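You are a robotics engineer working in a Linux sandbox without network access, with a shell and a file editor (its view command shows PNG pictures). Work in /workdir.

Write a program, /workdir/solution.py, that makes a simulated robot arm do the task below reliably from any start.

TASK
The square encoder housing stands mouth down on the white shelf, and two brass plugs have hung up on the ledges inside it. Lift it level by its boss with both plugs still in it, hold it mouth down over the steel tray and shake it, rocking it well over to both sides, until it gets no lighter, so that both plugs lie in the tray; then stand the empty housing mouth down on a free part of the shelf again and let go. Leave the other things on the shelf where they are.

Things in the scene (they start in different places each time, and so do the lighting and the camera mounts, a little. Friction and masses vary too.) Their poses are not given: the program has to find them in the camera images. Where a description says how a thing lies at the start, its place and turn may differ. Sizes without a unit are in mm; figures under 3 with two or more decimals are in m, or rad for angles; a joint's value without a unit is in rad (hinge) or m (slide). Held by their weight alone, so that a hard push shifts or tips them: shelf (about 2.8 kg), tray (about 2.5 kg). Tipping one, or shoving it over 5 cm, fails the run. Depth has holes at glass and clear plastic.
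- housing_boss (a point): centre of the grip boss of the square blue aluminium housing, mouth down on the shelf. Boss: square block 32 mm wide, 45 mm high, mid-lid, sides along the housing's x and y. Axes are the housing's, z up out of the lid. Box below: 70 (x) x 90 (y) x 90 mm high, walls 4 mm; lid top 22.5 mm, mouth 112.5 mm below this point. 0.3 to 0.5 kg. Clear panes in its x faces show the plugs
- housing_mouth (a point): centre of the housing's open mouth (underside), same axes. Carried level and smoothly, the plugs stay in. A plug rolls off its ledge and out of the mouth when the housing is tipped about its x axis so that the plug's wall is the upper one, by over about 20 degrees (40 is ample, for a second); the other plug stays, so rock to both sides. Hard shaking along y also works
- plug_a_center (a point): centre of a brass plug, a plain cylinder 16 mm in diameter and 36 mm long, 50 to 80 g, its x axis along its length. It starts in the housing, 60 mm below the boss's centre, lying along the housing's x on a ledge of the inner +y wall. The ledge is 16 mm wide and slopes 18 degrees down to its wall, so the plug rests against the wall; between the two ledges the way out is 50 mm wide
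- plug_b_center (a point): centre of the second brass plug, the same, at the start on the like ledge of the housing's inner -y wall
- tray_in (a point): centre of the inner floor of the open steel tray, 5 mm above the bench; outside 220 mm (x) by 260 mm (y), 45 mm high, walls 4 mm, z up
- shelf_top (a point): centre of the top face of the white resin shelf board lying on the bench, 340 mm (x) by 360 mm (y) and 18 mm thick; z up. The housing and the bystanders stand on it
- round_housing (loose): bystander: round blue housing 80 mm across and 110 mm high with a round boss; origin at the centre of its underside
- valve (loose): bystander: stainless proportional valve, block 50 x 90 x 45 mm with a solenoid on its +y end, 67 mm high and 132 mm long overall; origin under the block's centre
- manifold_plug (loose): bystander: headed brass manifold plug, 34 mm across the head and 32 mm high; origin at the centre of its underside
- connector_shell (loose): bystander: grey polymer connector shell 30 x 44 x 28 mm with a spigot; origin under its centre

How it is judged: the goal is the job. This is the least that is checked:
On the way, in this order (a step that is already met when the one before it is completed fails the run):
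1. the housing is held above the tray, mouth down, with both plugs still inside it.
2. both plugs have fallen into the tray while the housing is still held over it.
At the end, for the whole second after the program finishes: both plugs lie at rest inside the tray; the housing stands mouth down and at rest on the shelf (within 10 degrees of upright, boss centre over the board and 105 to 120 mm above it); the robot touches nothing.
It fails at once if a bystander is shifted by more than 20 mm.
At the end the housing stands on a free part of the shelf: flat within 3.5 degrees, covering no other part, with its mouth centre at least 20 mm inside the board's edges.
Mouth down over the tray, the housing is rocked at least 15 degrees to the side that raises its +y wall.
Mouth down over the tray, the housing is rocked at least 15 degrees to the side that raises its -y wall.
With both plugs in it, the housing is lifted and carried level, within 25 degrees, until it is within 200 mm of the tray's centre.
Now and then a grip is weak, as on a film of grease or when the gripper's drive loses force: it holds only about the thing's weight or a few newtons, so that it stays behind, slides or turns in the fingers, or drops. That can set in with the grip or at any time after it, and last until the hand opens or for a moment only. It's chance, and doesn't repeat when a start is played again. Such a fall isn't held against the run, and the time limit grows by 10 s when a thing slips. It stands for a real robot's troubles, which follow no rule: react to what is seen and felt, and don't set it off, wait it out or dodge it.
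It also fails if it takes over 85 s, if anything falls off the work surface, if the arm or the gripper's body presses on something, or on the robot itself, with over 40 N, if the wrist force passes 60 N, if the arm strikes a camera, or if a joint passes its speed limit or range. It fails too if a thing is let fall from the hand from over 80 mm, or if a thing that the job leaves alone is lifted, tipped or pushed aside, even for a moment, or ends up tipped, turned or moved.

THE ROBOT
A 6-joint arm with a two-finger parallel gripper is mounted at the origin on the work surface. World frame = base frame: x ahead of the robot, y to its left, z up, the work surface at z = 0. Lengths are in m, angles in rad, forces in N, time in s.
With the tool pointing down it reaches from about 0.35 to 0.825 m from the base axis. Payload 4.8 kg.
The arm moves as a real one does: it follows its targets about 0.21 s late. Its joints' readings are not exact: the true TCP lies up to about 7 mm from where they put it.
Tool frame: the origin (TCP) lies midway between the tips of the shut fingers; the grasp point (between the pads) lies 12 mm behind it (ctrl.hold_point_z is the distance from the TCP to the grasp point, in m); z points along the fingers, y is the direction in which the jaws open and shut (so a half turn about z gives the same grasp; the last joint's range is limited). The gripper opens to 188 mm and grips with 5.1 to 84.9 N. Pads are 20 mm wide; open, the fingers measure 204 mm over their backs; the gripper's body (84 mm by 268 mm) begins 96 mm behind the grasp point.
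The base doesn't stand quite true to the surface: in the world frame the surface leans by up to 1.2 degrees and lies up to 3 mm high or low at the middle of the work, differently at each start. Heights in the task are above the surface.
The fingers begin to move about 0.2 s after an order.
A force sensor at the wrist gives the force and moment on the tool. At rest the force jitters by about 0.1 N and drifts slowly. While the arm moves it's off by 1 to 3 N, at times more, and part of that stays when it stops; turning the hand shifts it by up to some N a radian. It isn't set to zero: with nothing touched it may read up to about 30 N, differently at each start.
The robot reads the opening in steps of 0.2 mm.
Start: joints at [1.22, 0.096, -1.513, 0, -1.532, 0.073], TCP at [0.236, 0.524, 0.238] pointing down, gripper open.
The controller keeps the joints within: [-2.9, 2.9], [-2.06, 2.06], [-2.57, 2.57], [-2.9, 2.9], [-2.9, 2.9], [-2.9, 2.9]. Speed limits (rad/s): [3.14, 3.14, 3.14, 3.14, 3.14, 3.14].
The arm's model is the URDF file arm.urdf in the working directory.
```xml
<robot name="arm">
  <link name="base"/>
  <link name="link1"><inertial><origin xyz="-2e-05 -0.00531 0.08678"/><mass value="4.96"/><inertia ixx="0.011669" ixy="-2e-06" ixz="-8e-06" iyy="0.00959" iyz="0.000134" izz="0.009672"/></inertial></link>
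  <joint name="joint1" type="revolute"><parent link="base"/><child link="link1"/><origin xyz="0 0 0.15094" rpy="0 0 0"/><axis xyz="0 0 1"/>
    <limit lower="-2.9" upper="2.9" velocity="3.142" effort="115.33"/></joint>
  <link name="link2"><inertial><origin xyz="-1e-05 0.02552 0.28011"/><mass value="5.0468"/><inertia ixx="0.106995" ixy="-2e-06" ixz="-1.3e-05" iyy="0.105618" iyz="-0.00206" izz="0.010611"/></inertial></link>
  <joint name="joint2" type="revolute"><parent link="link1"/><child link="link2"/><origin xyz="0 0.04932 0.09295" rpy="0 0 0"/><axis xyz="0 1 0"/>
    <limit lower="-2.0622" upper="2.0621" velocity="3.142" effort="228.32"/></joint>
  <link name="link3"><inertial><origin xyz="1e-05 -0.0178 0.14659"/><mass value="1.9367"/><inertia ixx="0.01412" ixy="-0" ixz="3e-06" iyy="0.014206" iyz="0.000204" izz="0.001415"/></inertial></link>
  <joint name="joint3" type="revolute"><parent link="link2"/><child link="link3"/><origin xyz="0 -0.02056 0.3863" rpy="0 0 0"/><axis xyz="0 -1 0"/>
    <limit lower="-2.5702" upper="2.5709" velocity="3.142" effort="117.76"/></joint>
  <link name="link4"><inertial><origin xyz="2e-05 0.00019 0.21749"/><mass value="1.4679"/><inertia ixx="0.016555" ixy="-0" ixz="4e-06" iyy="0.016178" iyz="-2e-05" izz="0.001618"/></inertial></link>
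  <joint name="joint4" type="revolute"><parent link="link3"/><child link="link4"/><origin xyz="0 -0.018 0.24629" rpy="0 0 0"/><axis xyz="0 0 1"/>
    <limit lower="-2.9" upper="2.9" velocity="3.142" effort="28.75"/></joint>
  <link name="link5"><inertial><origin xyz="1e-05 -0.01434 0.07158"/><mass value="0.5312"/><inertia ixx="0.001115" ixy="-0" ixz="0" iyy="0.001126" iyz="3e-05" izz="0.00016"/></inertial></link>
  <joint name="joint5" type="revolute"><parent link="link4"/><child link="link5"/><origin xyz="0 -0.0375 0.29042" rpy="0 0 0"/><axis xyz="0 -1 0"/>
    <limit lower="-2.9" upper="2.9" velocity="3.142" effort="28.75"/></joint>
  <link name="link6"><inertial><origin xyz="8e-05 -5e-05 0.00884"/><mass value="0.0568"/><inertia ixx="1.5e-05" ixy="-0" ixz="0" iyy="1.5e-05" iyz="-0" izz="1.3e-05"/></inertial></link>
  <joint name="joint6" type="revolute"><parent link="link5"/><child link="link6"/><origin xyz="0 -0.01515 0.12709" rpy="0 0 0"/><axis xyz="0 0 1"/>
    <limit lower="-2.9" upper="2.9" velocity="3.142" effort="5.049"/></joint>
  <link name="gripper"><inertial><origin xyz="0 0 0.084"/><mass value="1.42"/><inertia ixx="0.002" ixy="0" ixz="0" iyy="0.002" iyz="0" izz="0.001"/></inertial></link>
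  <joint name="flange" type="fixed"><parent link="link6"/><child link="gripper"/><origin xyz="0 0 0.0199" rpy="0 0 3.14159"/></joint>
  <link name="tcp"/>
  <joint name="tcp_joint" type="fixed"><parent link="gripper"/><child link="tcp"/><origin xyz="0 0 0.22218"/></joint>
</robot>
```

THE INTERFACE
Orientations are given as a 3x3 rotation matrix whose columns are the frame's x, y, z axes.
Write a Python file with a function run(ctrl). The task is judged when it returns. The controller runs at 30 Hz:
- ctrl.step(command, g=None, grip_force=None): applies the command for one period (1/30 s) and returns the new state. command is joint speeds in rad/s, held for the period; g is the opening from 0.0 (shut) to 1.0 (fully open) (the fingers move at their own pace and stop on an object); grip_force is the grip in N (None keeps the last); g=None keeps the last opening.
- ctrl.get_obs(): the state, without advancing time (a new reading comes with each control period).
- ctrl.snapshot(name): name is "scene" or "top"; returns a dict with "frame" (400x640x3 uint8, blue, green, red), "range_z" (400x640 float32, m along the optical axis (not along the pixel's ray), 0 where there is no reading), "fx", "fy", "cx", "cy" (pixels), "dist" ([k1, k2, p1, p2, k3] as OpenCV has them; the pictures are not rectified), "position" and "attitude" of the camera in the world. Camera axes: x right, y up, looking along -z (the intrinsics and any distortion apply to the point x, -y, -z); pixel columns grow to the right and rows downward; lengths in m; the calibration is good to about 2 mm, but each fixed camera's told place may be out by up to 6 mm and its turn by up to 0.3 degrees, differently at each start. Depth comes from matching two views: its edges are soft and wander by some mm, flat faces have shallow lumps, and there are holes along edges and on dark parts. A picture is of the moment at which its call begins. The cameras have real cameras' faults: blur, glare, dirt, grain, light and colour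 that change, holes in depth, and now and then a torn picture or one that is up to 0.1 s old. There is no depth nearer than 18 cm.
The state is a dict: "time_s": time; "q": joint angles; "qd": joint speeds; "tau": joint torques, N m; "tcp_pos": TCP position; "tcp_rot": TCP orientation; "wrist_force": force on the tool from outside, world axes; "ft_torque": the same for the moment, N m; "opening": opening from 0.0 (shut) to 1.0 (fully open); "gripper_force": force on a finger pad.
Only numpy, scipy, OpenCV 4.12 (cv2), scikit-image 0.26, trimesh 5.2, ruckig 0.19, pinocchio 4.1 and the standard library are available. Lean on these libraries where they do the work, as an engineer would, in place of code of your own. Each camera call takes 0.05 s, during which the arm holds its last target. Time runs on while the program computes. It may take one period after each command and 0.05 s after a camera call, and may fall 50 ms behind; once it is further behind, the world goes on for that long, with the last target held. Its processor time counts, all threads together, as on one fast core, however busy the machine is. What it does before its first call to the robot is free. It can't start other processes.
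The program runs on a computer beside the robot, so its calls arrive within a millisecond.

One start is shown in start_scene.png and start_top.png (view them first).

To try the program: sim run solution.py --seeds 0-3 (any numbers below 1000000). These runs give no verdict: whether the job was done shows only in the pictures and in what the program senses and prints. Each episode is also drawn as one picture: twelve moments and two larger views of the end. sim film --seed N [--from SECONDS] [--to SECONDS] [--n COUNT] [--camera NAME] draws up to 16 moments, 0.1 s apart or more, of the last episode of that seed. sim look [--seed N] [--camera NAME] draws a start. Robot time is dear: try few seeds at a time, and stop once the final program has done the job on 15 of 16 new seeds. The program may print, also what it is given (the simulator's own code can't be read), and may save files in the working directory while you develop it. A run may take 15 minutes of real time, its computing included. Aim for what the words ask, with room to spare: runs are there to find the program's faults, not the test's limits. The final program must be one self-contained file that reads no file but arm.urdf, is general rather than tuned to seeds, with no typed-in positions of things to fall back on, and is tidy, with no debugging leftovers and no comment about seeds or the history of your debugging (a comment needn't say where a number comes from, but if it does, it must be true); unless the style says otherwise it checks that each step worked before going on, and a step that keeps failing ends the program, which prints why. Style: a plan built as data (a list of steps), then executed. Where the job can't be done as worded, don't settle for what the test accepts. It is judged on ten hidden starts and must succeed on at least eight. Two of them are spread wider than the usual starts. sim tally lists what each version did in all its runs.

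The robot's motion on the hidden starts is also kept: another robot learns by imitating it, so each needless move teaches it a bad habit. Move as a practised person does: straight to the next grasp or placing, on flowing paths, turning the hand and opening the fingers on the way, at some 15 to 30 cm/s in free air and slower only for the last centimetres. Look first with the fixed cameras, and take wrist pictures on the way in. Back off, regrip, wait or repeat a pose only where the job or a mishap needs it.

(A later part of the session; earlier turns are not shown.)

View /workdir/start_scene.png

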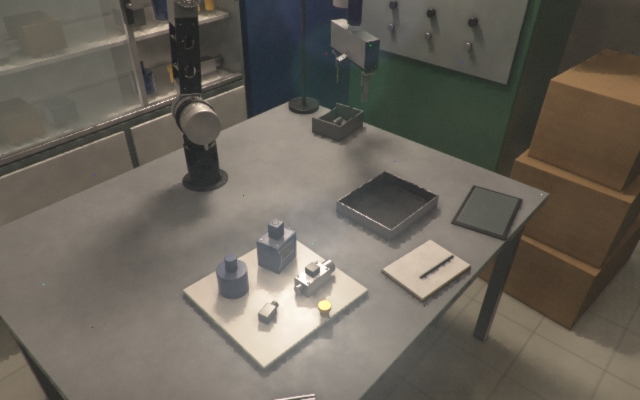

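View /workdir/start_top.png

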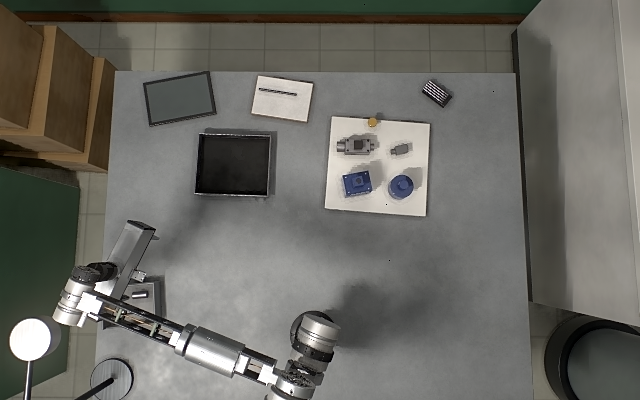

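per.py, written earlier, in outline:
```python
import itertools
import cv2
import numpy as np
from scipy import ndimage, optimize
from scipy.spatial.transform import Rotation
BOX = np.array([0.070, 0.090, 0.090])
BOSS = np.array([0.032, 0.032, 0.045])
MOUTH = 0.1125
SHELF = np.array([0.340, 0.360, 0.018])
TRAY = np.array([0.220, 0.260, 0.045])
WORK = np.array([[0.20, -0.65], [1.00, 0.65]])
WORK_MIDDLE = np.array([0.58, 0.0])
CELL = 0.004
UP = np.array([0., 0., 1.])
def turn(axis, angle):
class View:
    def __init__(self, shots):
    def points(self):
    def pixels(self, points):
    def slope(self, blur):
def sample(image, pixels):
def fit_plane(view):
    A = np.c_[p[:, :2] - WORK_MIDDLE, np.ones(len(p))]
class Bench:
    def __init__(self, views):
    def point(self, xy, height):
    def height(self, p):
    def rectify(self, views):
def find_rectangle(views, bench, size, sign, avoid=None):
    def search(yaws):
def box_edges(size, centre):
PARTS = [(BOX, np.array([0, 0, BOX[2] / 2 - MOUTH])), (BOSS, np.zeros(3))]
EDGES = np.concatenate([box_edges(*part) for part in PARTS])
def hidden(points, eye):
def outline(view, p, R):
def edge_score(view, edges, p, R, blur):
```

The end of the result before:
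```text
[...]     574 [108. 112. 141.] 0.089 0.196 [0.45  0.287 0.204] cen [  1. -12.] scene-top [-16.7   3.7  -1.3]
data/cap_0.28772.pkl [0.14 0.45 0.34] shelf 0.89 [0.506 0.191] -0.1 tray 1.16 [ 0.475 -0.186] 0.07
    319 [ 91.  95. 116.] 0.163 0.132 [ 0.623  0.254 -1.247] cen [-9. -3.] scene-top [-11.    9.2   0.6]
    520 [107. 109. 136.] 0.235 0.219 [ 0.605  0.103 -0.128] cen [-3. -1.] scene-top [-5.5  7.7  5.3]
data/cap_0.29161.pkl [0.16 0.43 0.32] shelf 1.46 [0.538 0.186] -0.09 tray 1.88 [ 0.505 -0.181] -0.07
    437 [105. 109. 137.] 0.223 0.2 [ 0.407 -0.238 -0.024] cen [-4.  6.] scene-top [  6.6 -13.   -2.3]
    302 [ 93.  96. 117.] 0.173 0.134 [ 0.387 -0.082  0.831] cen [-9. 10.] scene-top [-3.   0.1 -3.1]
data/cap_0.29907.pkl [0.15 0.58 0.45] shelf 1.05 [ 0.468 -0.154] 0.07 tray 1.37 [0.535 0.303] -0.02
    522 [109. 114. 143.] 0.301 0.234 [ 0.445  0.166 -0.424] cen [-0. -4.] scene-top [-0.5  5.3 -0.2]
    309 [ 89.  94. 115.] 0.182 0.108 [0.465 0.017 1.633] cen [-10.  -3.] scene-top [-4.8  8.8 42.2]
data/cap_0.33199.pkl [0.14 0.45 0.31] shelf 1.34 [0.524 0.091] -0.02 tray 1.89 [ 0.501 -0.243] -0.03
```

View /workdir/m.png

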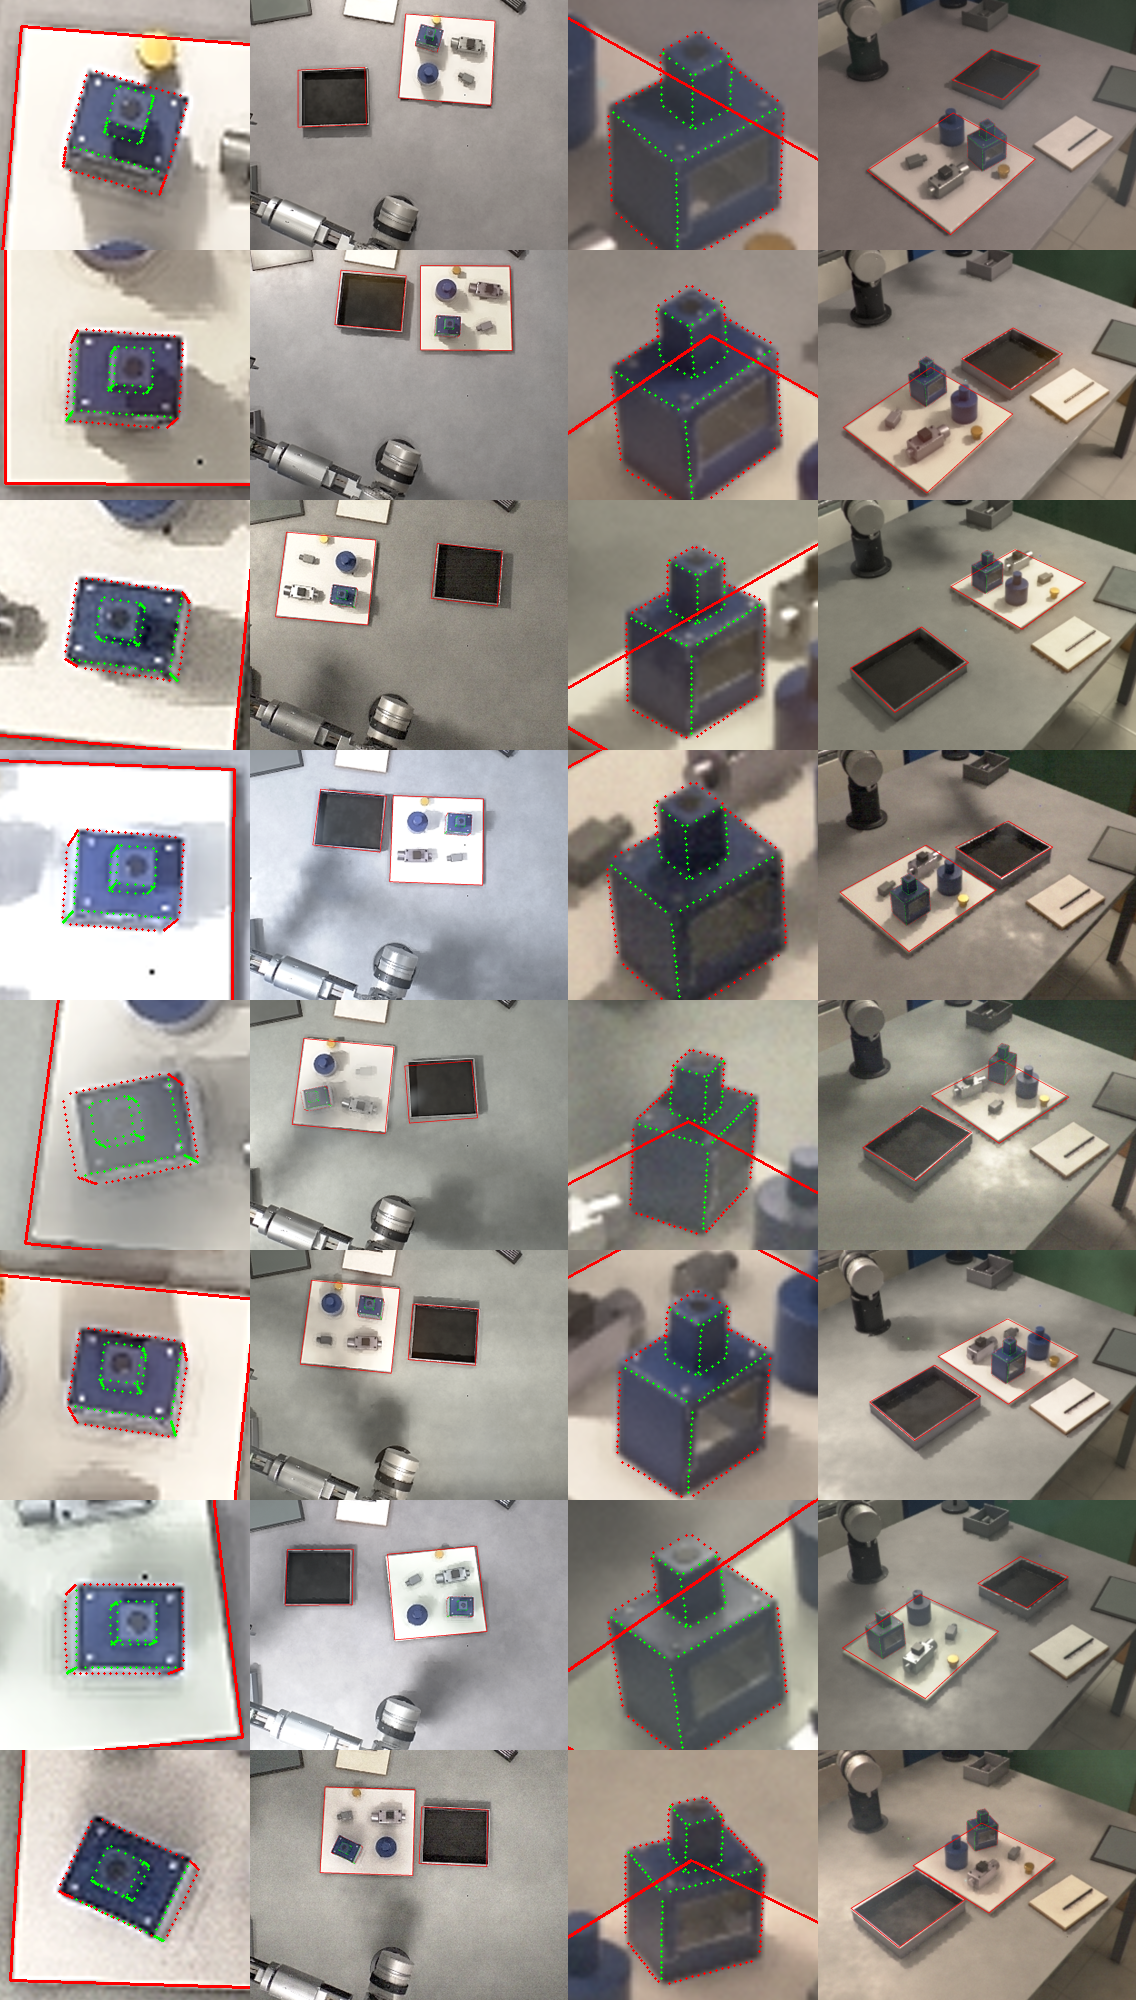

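```bash
cd /workdir; cat > mot.py <<'E'
import pinocchio as pin, ruckig, pickle
DT=1/30
def profile(length, speed, accel, jerk):
    inp=ruckig.InputParameter(1); inp.target_position=[length]; inp.max_velocity=[speed]; inp.max_acceleration=[accel]; inp.max_jerk=[jerk]
    tr=ruckig.Trajectory(1); ruckig.Ruckig(1).calculate(inp,tr)
    return np.array([tr.at_time(min(t,tr.duration))[0][0] for t in np.arange(DT,tr.duration+DT,DT)])/length
class Arm:
    def __init__(s,ctrl):
        s.c=ctrl; s.m=pin.buildModelFromUrdf('arm.urdf'); s.d=s.m.createData(); s.f=s.m.getFrameId('tcp')
        s.o=ctrl.get_obs(); s.q=s.o['q'].copy(); s.log=[]; s.tag=''; s.pics=[]
    def fk(s,q):
        pin.framesForwardKinematics(s.m,s.d,q); T=s.d.oMf[s.f]; return T.translation.copy(),T.rotation.copy()
    def ik(s,p,R,q):
        for _ in range(20):
            a,B=s.fk(q); e=np.r_[p-a,pin.log3(R@B.T)]
            if abs(e).max()<1e-5: break
            J=pin.computeFrameJacobian(s.m,s.d,q,s.f,pin.LOCAL_WORLD_ALIGNED)
            q=q+np.linalg.solve(J.T@J+1e-5*np.eye(6),J.T@e)
        return q
    def step(s,q,**k):
        s.o=s.c.step((q-s.q)/DT,**k); s.q=q; s.log.append(dict(s.o,qc=q,pc=s.fk(q)[0],tag=s.tag))
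    def hold(s,t,**k):
        for _ in range(round(t/DT)): s.step(s.q,**k)
    def snap(s): s.pics.append((s.tag,s.o,s.c.snapshot('top'),s.c.snapshot('scene')))
    def move(s,legs,pivot=0,**k):
        p0,R0=s.fk(s.q); p0=p0+R0[:,2]*pivot; p,R=p0,R0; parts=[]; t=0
        for pn,Rn,v,blend in legs:
            pn=p if pn is None else pn; Rn=R if Rn is None else Rn
            w=pin.log3(Rn@R.T); L=max(np.linalg.norm(pn-p),.25*np.linalg.norm(w))
            f=profile(L,v,.7,3.); parts.append((t,f,pn-p,w)); t+=int(np.searchsorted(f*L,L-blend-1e-6))+1; p,R=pn,Rn
        for i in range(max(t+len(f) for t,f,_,_ in parts)):
            p,R=p0,R0
            for t,f,d,w in parts:
                if i>=t: u=f[min(i-t,len(f)-1)]; p=p+u*d; R=pin.exp3(u*w)@R
            s.step(s.ik(p-R[:,2]*pivot,R,s.q),**k)
def run(ctrl):
    a=Arm(ctrl)
    try: go(ctrl,a)
    finally: pickle.dump((a.log,a.pics),open('data/log_%.5f.pkl'%a.pics[0][2]['position'][0],'wb'))
def go(ctrl,a):
    a.snap()
    V=[View([ctrl.snapshot(n) for _ in range(3)]) for n in('top','scene')];b=Bench(V);b.rectify(V)
    sh=find_rectangle(V,b,SHELF,1);tr=find_rectangle(V,b,TRAY-[.008,.008,0],-1)
    P=V[0].points();h=b.height(P)
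    m=(h>.075)&(h<.2)&(abs((P[...,:2]-sh[1])@turn(UP,sh[2])[:2,:2])<SHELF[:2]/2).all(-1)
    lab,n=ndimage.label(m);k=lab==np.bincount(lab[m]).argmax();xy=P[k][:,:2].mean(0)
    x=max((fit_upright(V[0],b,xy,y,.018+MOUTH) for y in np.radians([-60,-30,0,30,60,90])),key=lambda r:r[0])[1]
    x2=fit_upright(V[1],b,x[:2],x[2],.018+MOUTH)[1]; print(x,x2); x=.6*x+.4*x2
    D=np.diag([-1.,1,-1]); R=b.level@turn(UP,x[2])@D; 
    if R[1,1]>0: R=R@turn(UP,np.pi)
    p=b.point(x[:2],.018+MOUTH-.0115)
    a.tag='go'; a.move([(p+[0,0,.08],R,.3,.04),(p,None,.1,0)],g=.4,grip_force=50)
    a.tag='settle';a.hold(.8);a.snap()
    a.tag='close';a.hold(1.2,g=0);a.snap()
    Rt=b.level@turn(UP,tr[2])@D
    if Rt[1,1]>0: Rt=Rt@turn(UP,np.pi)
    pt=b.point(tr[1],.085+MOUTH-.0115)
    a.tag='carry';a.move([(p+[0,0,.14],None,.2,.04),(np.r_[pt[:2],p[2]+.14],Rt,.25,.04),(pt,None,.15,0)])
    a.tag='w0';a.hold(1.5);a.snap()
    for ang in(40,-40,0):
        a.tag='rock';a.move([(None,turn(Rt[:,0],np.radians(ang))@Rt,.25,0)],pivot=.045)
        a.tag='h%d'%ang;a.hold(1.5);a.snap()
    a.tag='back';a.move([(np.r_[pt[:2],p[2]+.14],None,.2,.04),(p+[0,0,.14],R,.25,.04),(p+[0,0,.02],None,.15,.01),(p,None,.04,0)])
    a.tag='down';a.hold(.8);a.snap();a.tag='open';a.hold(.8,g=.4)
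    a.tag='up';a.move([(p+[0,0,.08],None,.2,0)]);a.hold(.3);a.snap()
E
cat per.py mot.py > exp1.py; sim run exp1.py --seeds 0-2
```

```text
seed 0: ran (29.02 s, 0.45 s of it while the program computed)
  peaks (forces smoothed over 0.04 s; joint_speed as a share of its limit): {'wrist_N': 8.31, 'joint_speed': 0.35}
  printed:
    [0.44977323 0.28664382 0.20350404] [0.43278473 0.29060129 0.18162583]
seed 1: ran (31.15 s, 0.45 s of it while the program computed)
  peaks (forces smoothed over 0.04 s; joint_speed as a share of its limit): {'wrist_N': 8.74, 'joint_speed': 0.33}
  printed:
    [ 0.406731   -0.23809844 -0.02401094] [ 0.41321926 -0.25098222 -0.06917387]
seed 2: ran (29.27 s, 0.37 s of it while the program computed)
  peaks (forces smoothed over 0.04 s; joint_speed as a share of its limit): {'wrist_N': 9.54, 'joint_speed': 0.33}
  printed:
    [ 0.45461663  0.18333162 -0.12369201] [ 0.44575429  0.18633061 -0.03161766]
seed 0 drawn, picture: /workdir/pics/film_11_0.png
seed 1 drawn, picture: /workdir/pics/film_11_1.png
seed 2 drawn, picture: /workdir/pics/film_11_2.png
3 run
```

View /workdir/pics/film_11_0.png

```bash
cd /workdir; python -c "import matplotlib" ; cat > plot.py <<'E'
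import pickle,sys,numpy as np,cv2
def panel(t,Y,name,tags,W=1700,H=170):
    im=np.full((H,W,3),255,np.uint8);Y=np.array(Y,float).reshape(len(t),-1);lo,hi=Y.min(),Y.max()+1e-9
    X=(t-t[0])/(t[-1]-t[0])*(W-60)+50
    for i in range(len(t)):
        if i==0 or tags[i]!=tags[i-1]:
            cv2.line(im,(int(X[i]),0),(int(X[i]),H),(200,200,200));cv2.putText(im,'%s'%tags[i][:8],(int(X[i]),H-4),0,.35,(0,0,0));cv2.putText(im,'%.1f'%t[i],(int(X[i]),H-14),0,.35,(0,0,0))
    for v in np.linspace(lo,hi,5):
        y=int(H-10-(v-lo)/(hi-lo)*(H-20));cv2.line(im,(50,y),(W,y),(230,230,230));cv2.putText(im,'%.2f'%v,(0,y+4),0,.38,(0,0,0))
    for y,c in zip(Y.T,[(0,0,255),(0,160,0),(255,0,0),(0,0,0),(200,0,200),(0,180,180)]):
        cv2.polylines(im,[np.int32(np.c_[X,H-10-(y-lo)/(hi-lo)*(H-20)])],False,c)
    cv2.putText(im,name,(60,14),0,.5,(0,0,0));return im
out=[]
for f in sys.argv[1:]:
    L=pickle.load(open(f,'rb'))[0];g=lambda k:np.array([o[k] for o in L]);t=g('time_s');tags=g('tag')
    F=g('wrist_force');T=g('ft_torque');e=g('tcp_pos')[6:]-g('pc')[:-6]
    out+=[panel(t,F-F[0],f+' F',tags,H=260),panel(t,T-T[0],'T',tags),panel(t[6:],e*1e3,'err mm',tags[6:],H=110),panel(t,np.c_[g('gripper_force'),np.minimum(g('opening')*188,80)],'grip',tags,H=110)]
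cv2.imwrite('m.png',np.vstack(out))
E
python plot.py data/log_*
```

View /workdir/m.png

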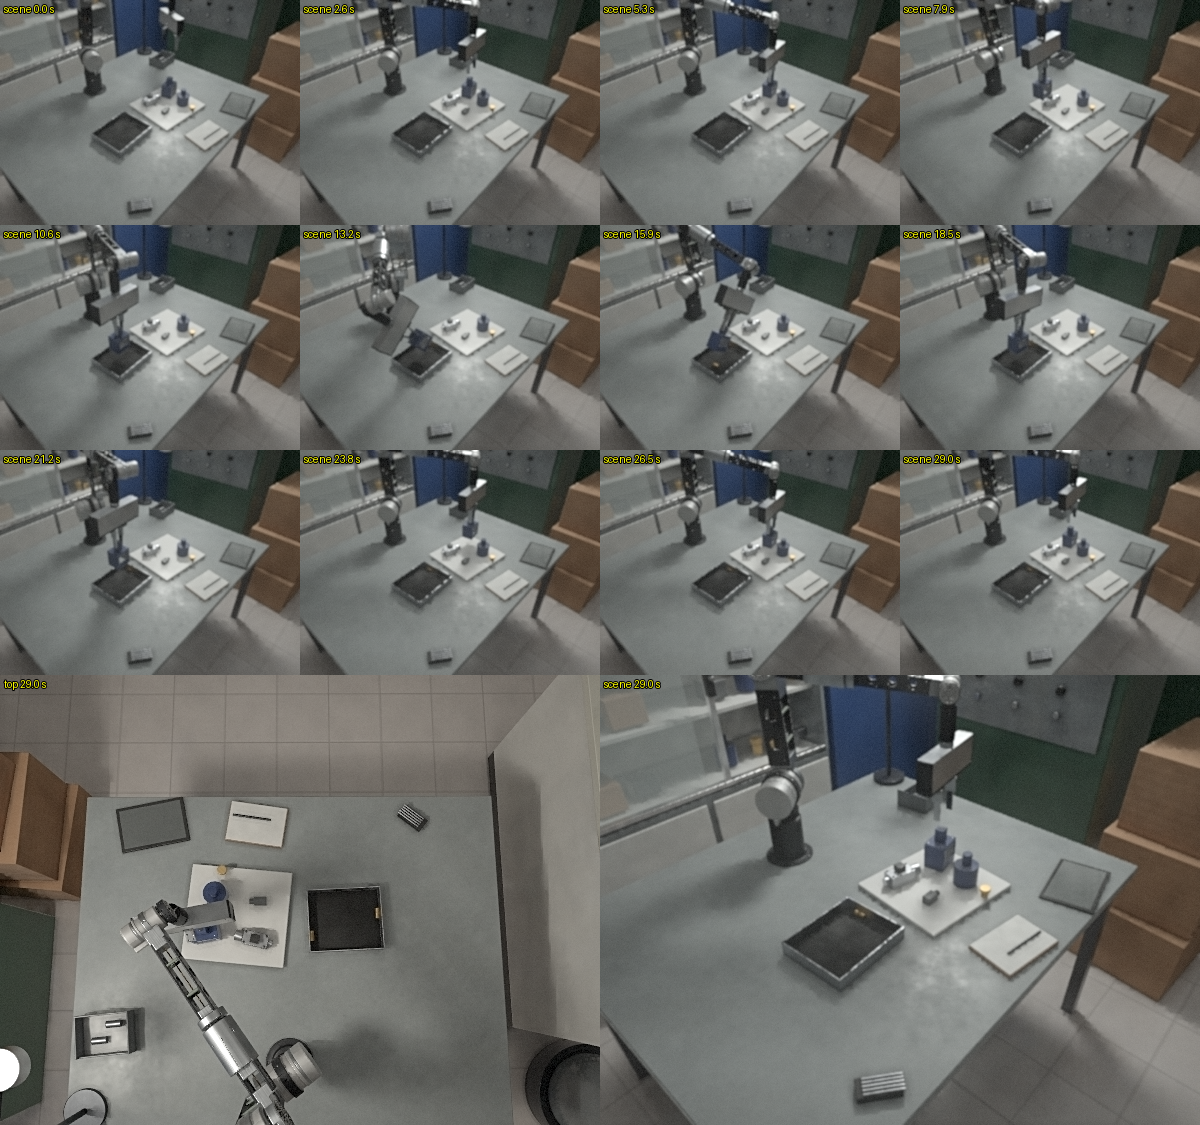

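```text
Traceback (most recent call last):
  File "<string>", line 1, in <module>
    import matplotlib
ModuleNotFoundError: No module named 'matplotlib'
```

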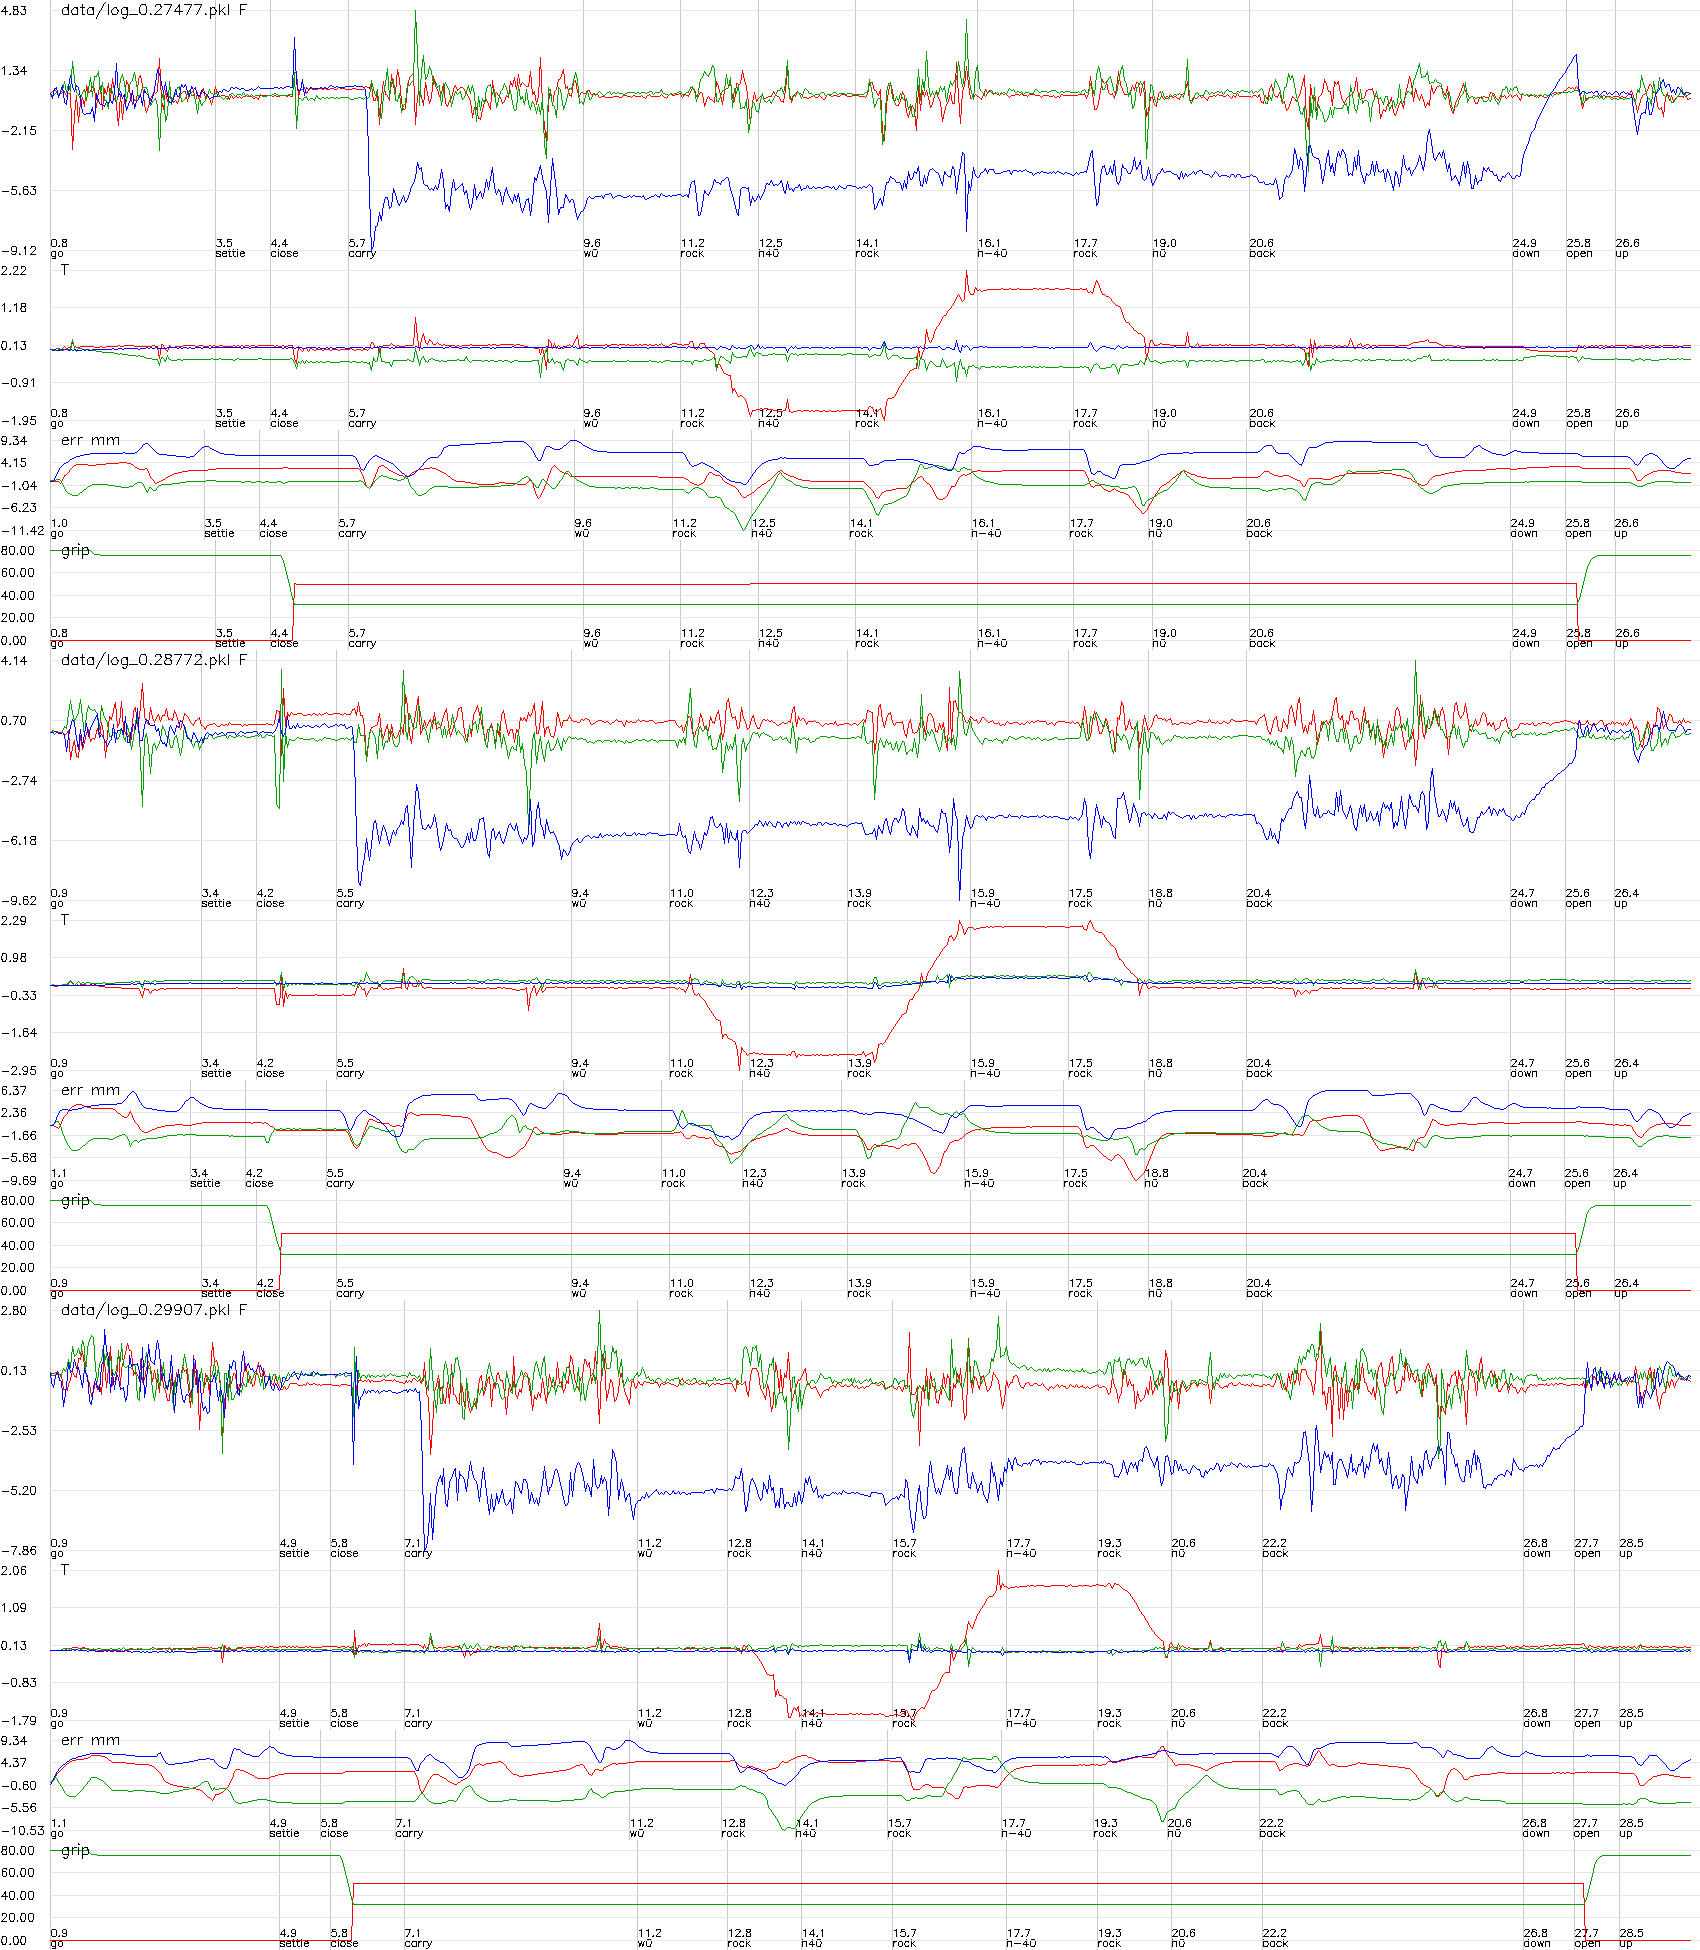

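```bash
cd /workdir; cat > pics.py <<'E'
from per import *
import pickle,sys
rows=[]
for f in sys.argv[1:]:
    L,P=pickle.load(open(f,'rb'))
    for c in (3,2):
      row=[]
      for p in P[1:]:
        if p[0] in('h40','h-40'):continue
        v=View([p[c]]);t=p[1]['tcp_pos'];u=np.int32(v.pixels(t));k=2.5;r=55
        im=cv2.resize(cv2.getRectSubPix(p[c]['frame'],(2*r,2*r),(float(u[0]),float(u[1]))),None,fx=k,fy=k,interpolation=cv2.INTER_CUBIC)
        cv2.circle(im,tuple(np.int32((v.pixels(t)-u+r)*k)),2,(0,0,255),-1);cv2.putText(im,p[0],(2,12),0,.5,(0,255,255));row.append(im)
      rows.append(np.hstack(row))
    for p in P: print(p[0],p[1]['tcp_pos'].round(4),round(p[1]['opening']*188,1),p[1]['gripper_force'])
cv2.imwrite('m.png',np.vstack(rows))
E
python pics.py data/log_*
```

View /workdir/m.png

```text
 [0.2347 0.5236 0.2322] 187.9 0.0
settle [0.4538 0.1842 0.1276] 75.3 0.0
close [0.4538 0.1844 0.1276] 31.7 49.764989056804225
w0 [ 0.552  -0.2946  0.1869] 31.7 49.74926045353641
h40 [ 0.5481 -0.3231  0.1745] 31.7 49.901413321495056
h-40 [ 0.5566 -0.2647  0.1775] 31.7 49.971211552619934
h0 [ 0.5519 -0.2944  0.1869] 31.7 49.96132135391235
down [0.4542 0.1842 0.1281] 31.7 49.96560573577881
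up [0.4527 0.184  0.207 ] 75.3 0.0
 [0.2353 0.526  0.2353] 187.9 0.0
settle [0.4435 0.2864 0.1266] 75.3 0.0
close [0.4422 0.2876 0.1265] 31.7 50.00467121601105
w0 [ 0.4733 -0.1869  0.1863] 31.7 49.99431073665619
h40 [ 0.4749 -0.2152  0.1752] 31.7 50.00294208526611
h-40 [ 0.4724 -0.1582  0.1771] 31.7 50.004554986953735
h0 [ 0.4732 -0.1872  0.1863] 31.7 49.997225403785706
down [0.4436 0.2865 0.1269] 31.7 49.99567151069641
up [0.4429 0.2861 0.2059] 75.3 0.0
 [0.2321 0.5229 0.2323] 187.9 0.0
settle [ 0.4113 -0.2479  0.1261] 75.3 0.0
close [ 0.4118 -0.2475  0.126 ] 31.7 49.943060874938965
w0 [0.5412 0.3021 0.1947] 31.7 49.931883215904236
h40 [0.5402 0.2718 0.1826] 31.7 49.99655306339264
h-40 [0.5412 0.3323 0.1836] 31.7 50.00241994857788
h0 [0.5412 0.3022 0.1947] 31.7 49.99563753604889
down [ 0.4114 -0.248   0.1263] 31.7 49.99816954135895
up [ 0.4103 -0.2476  0.2056] 75.3 0.0
```

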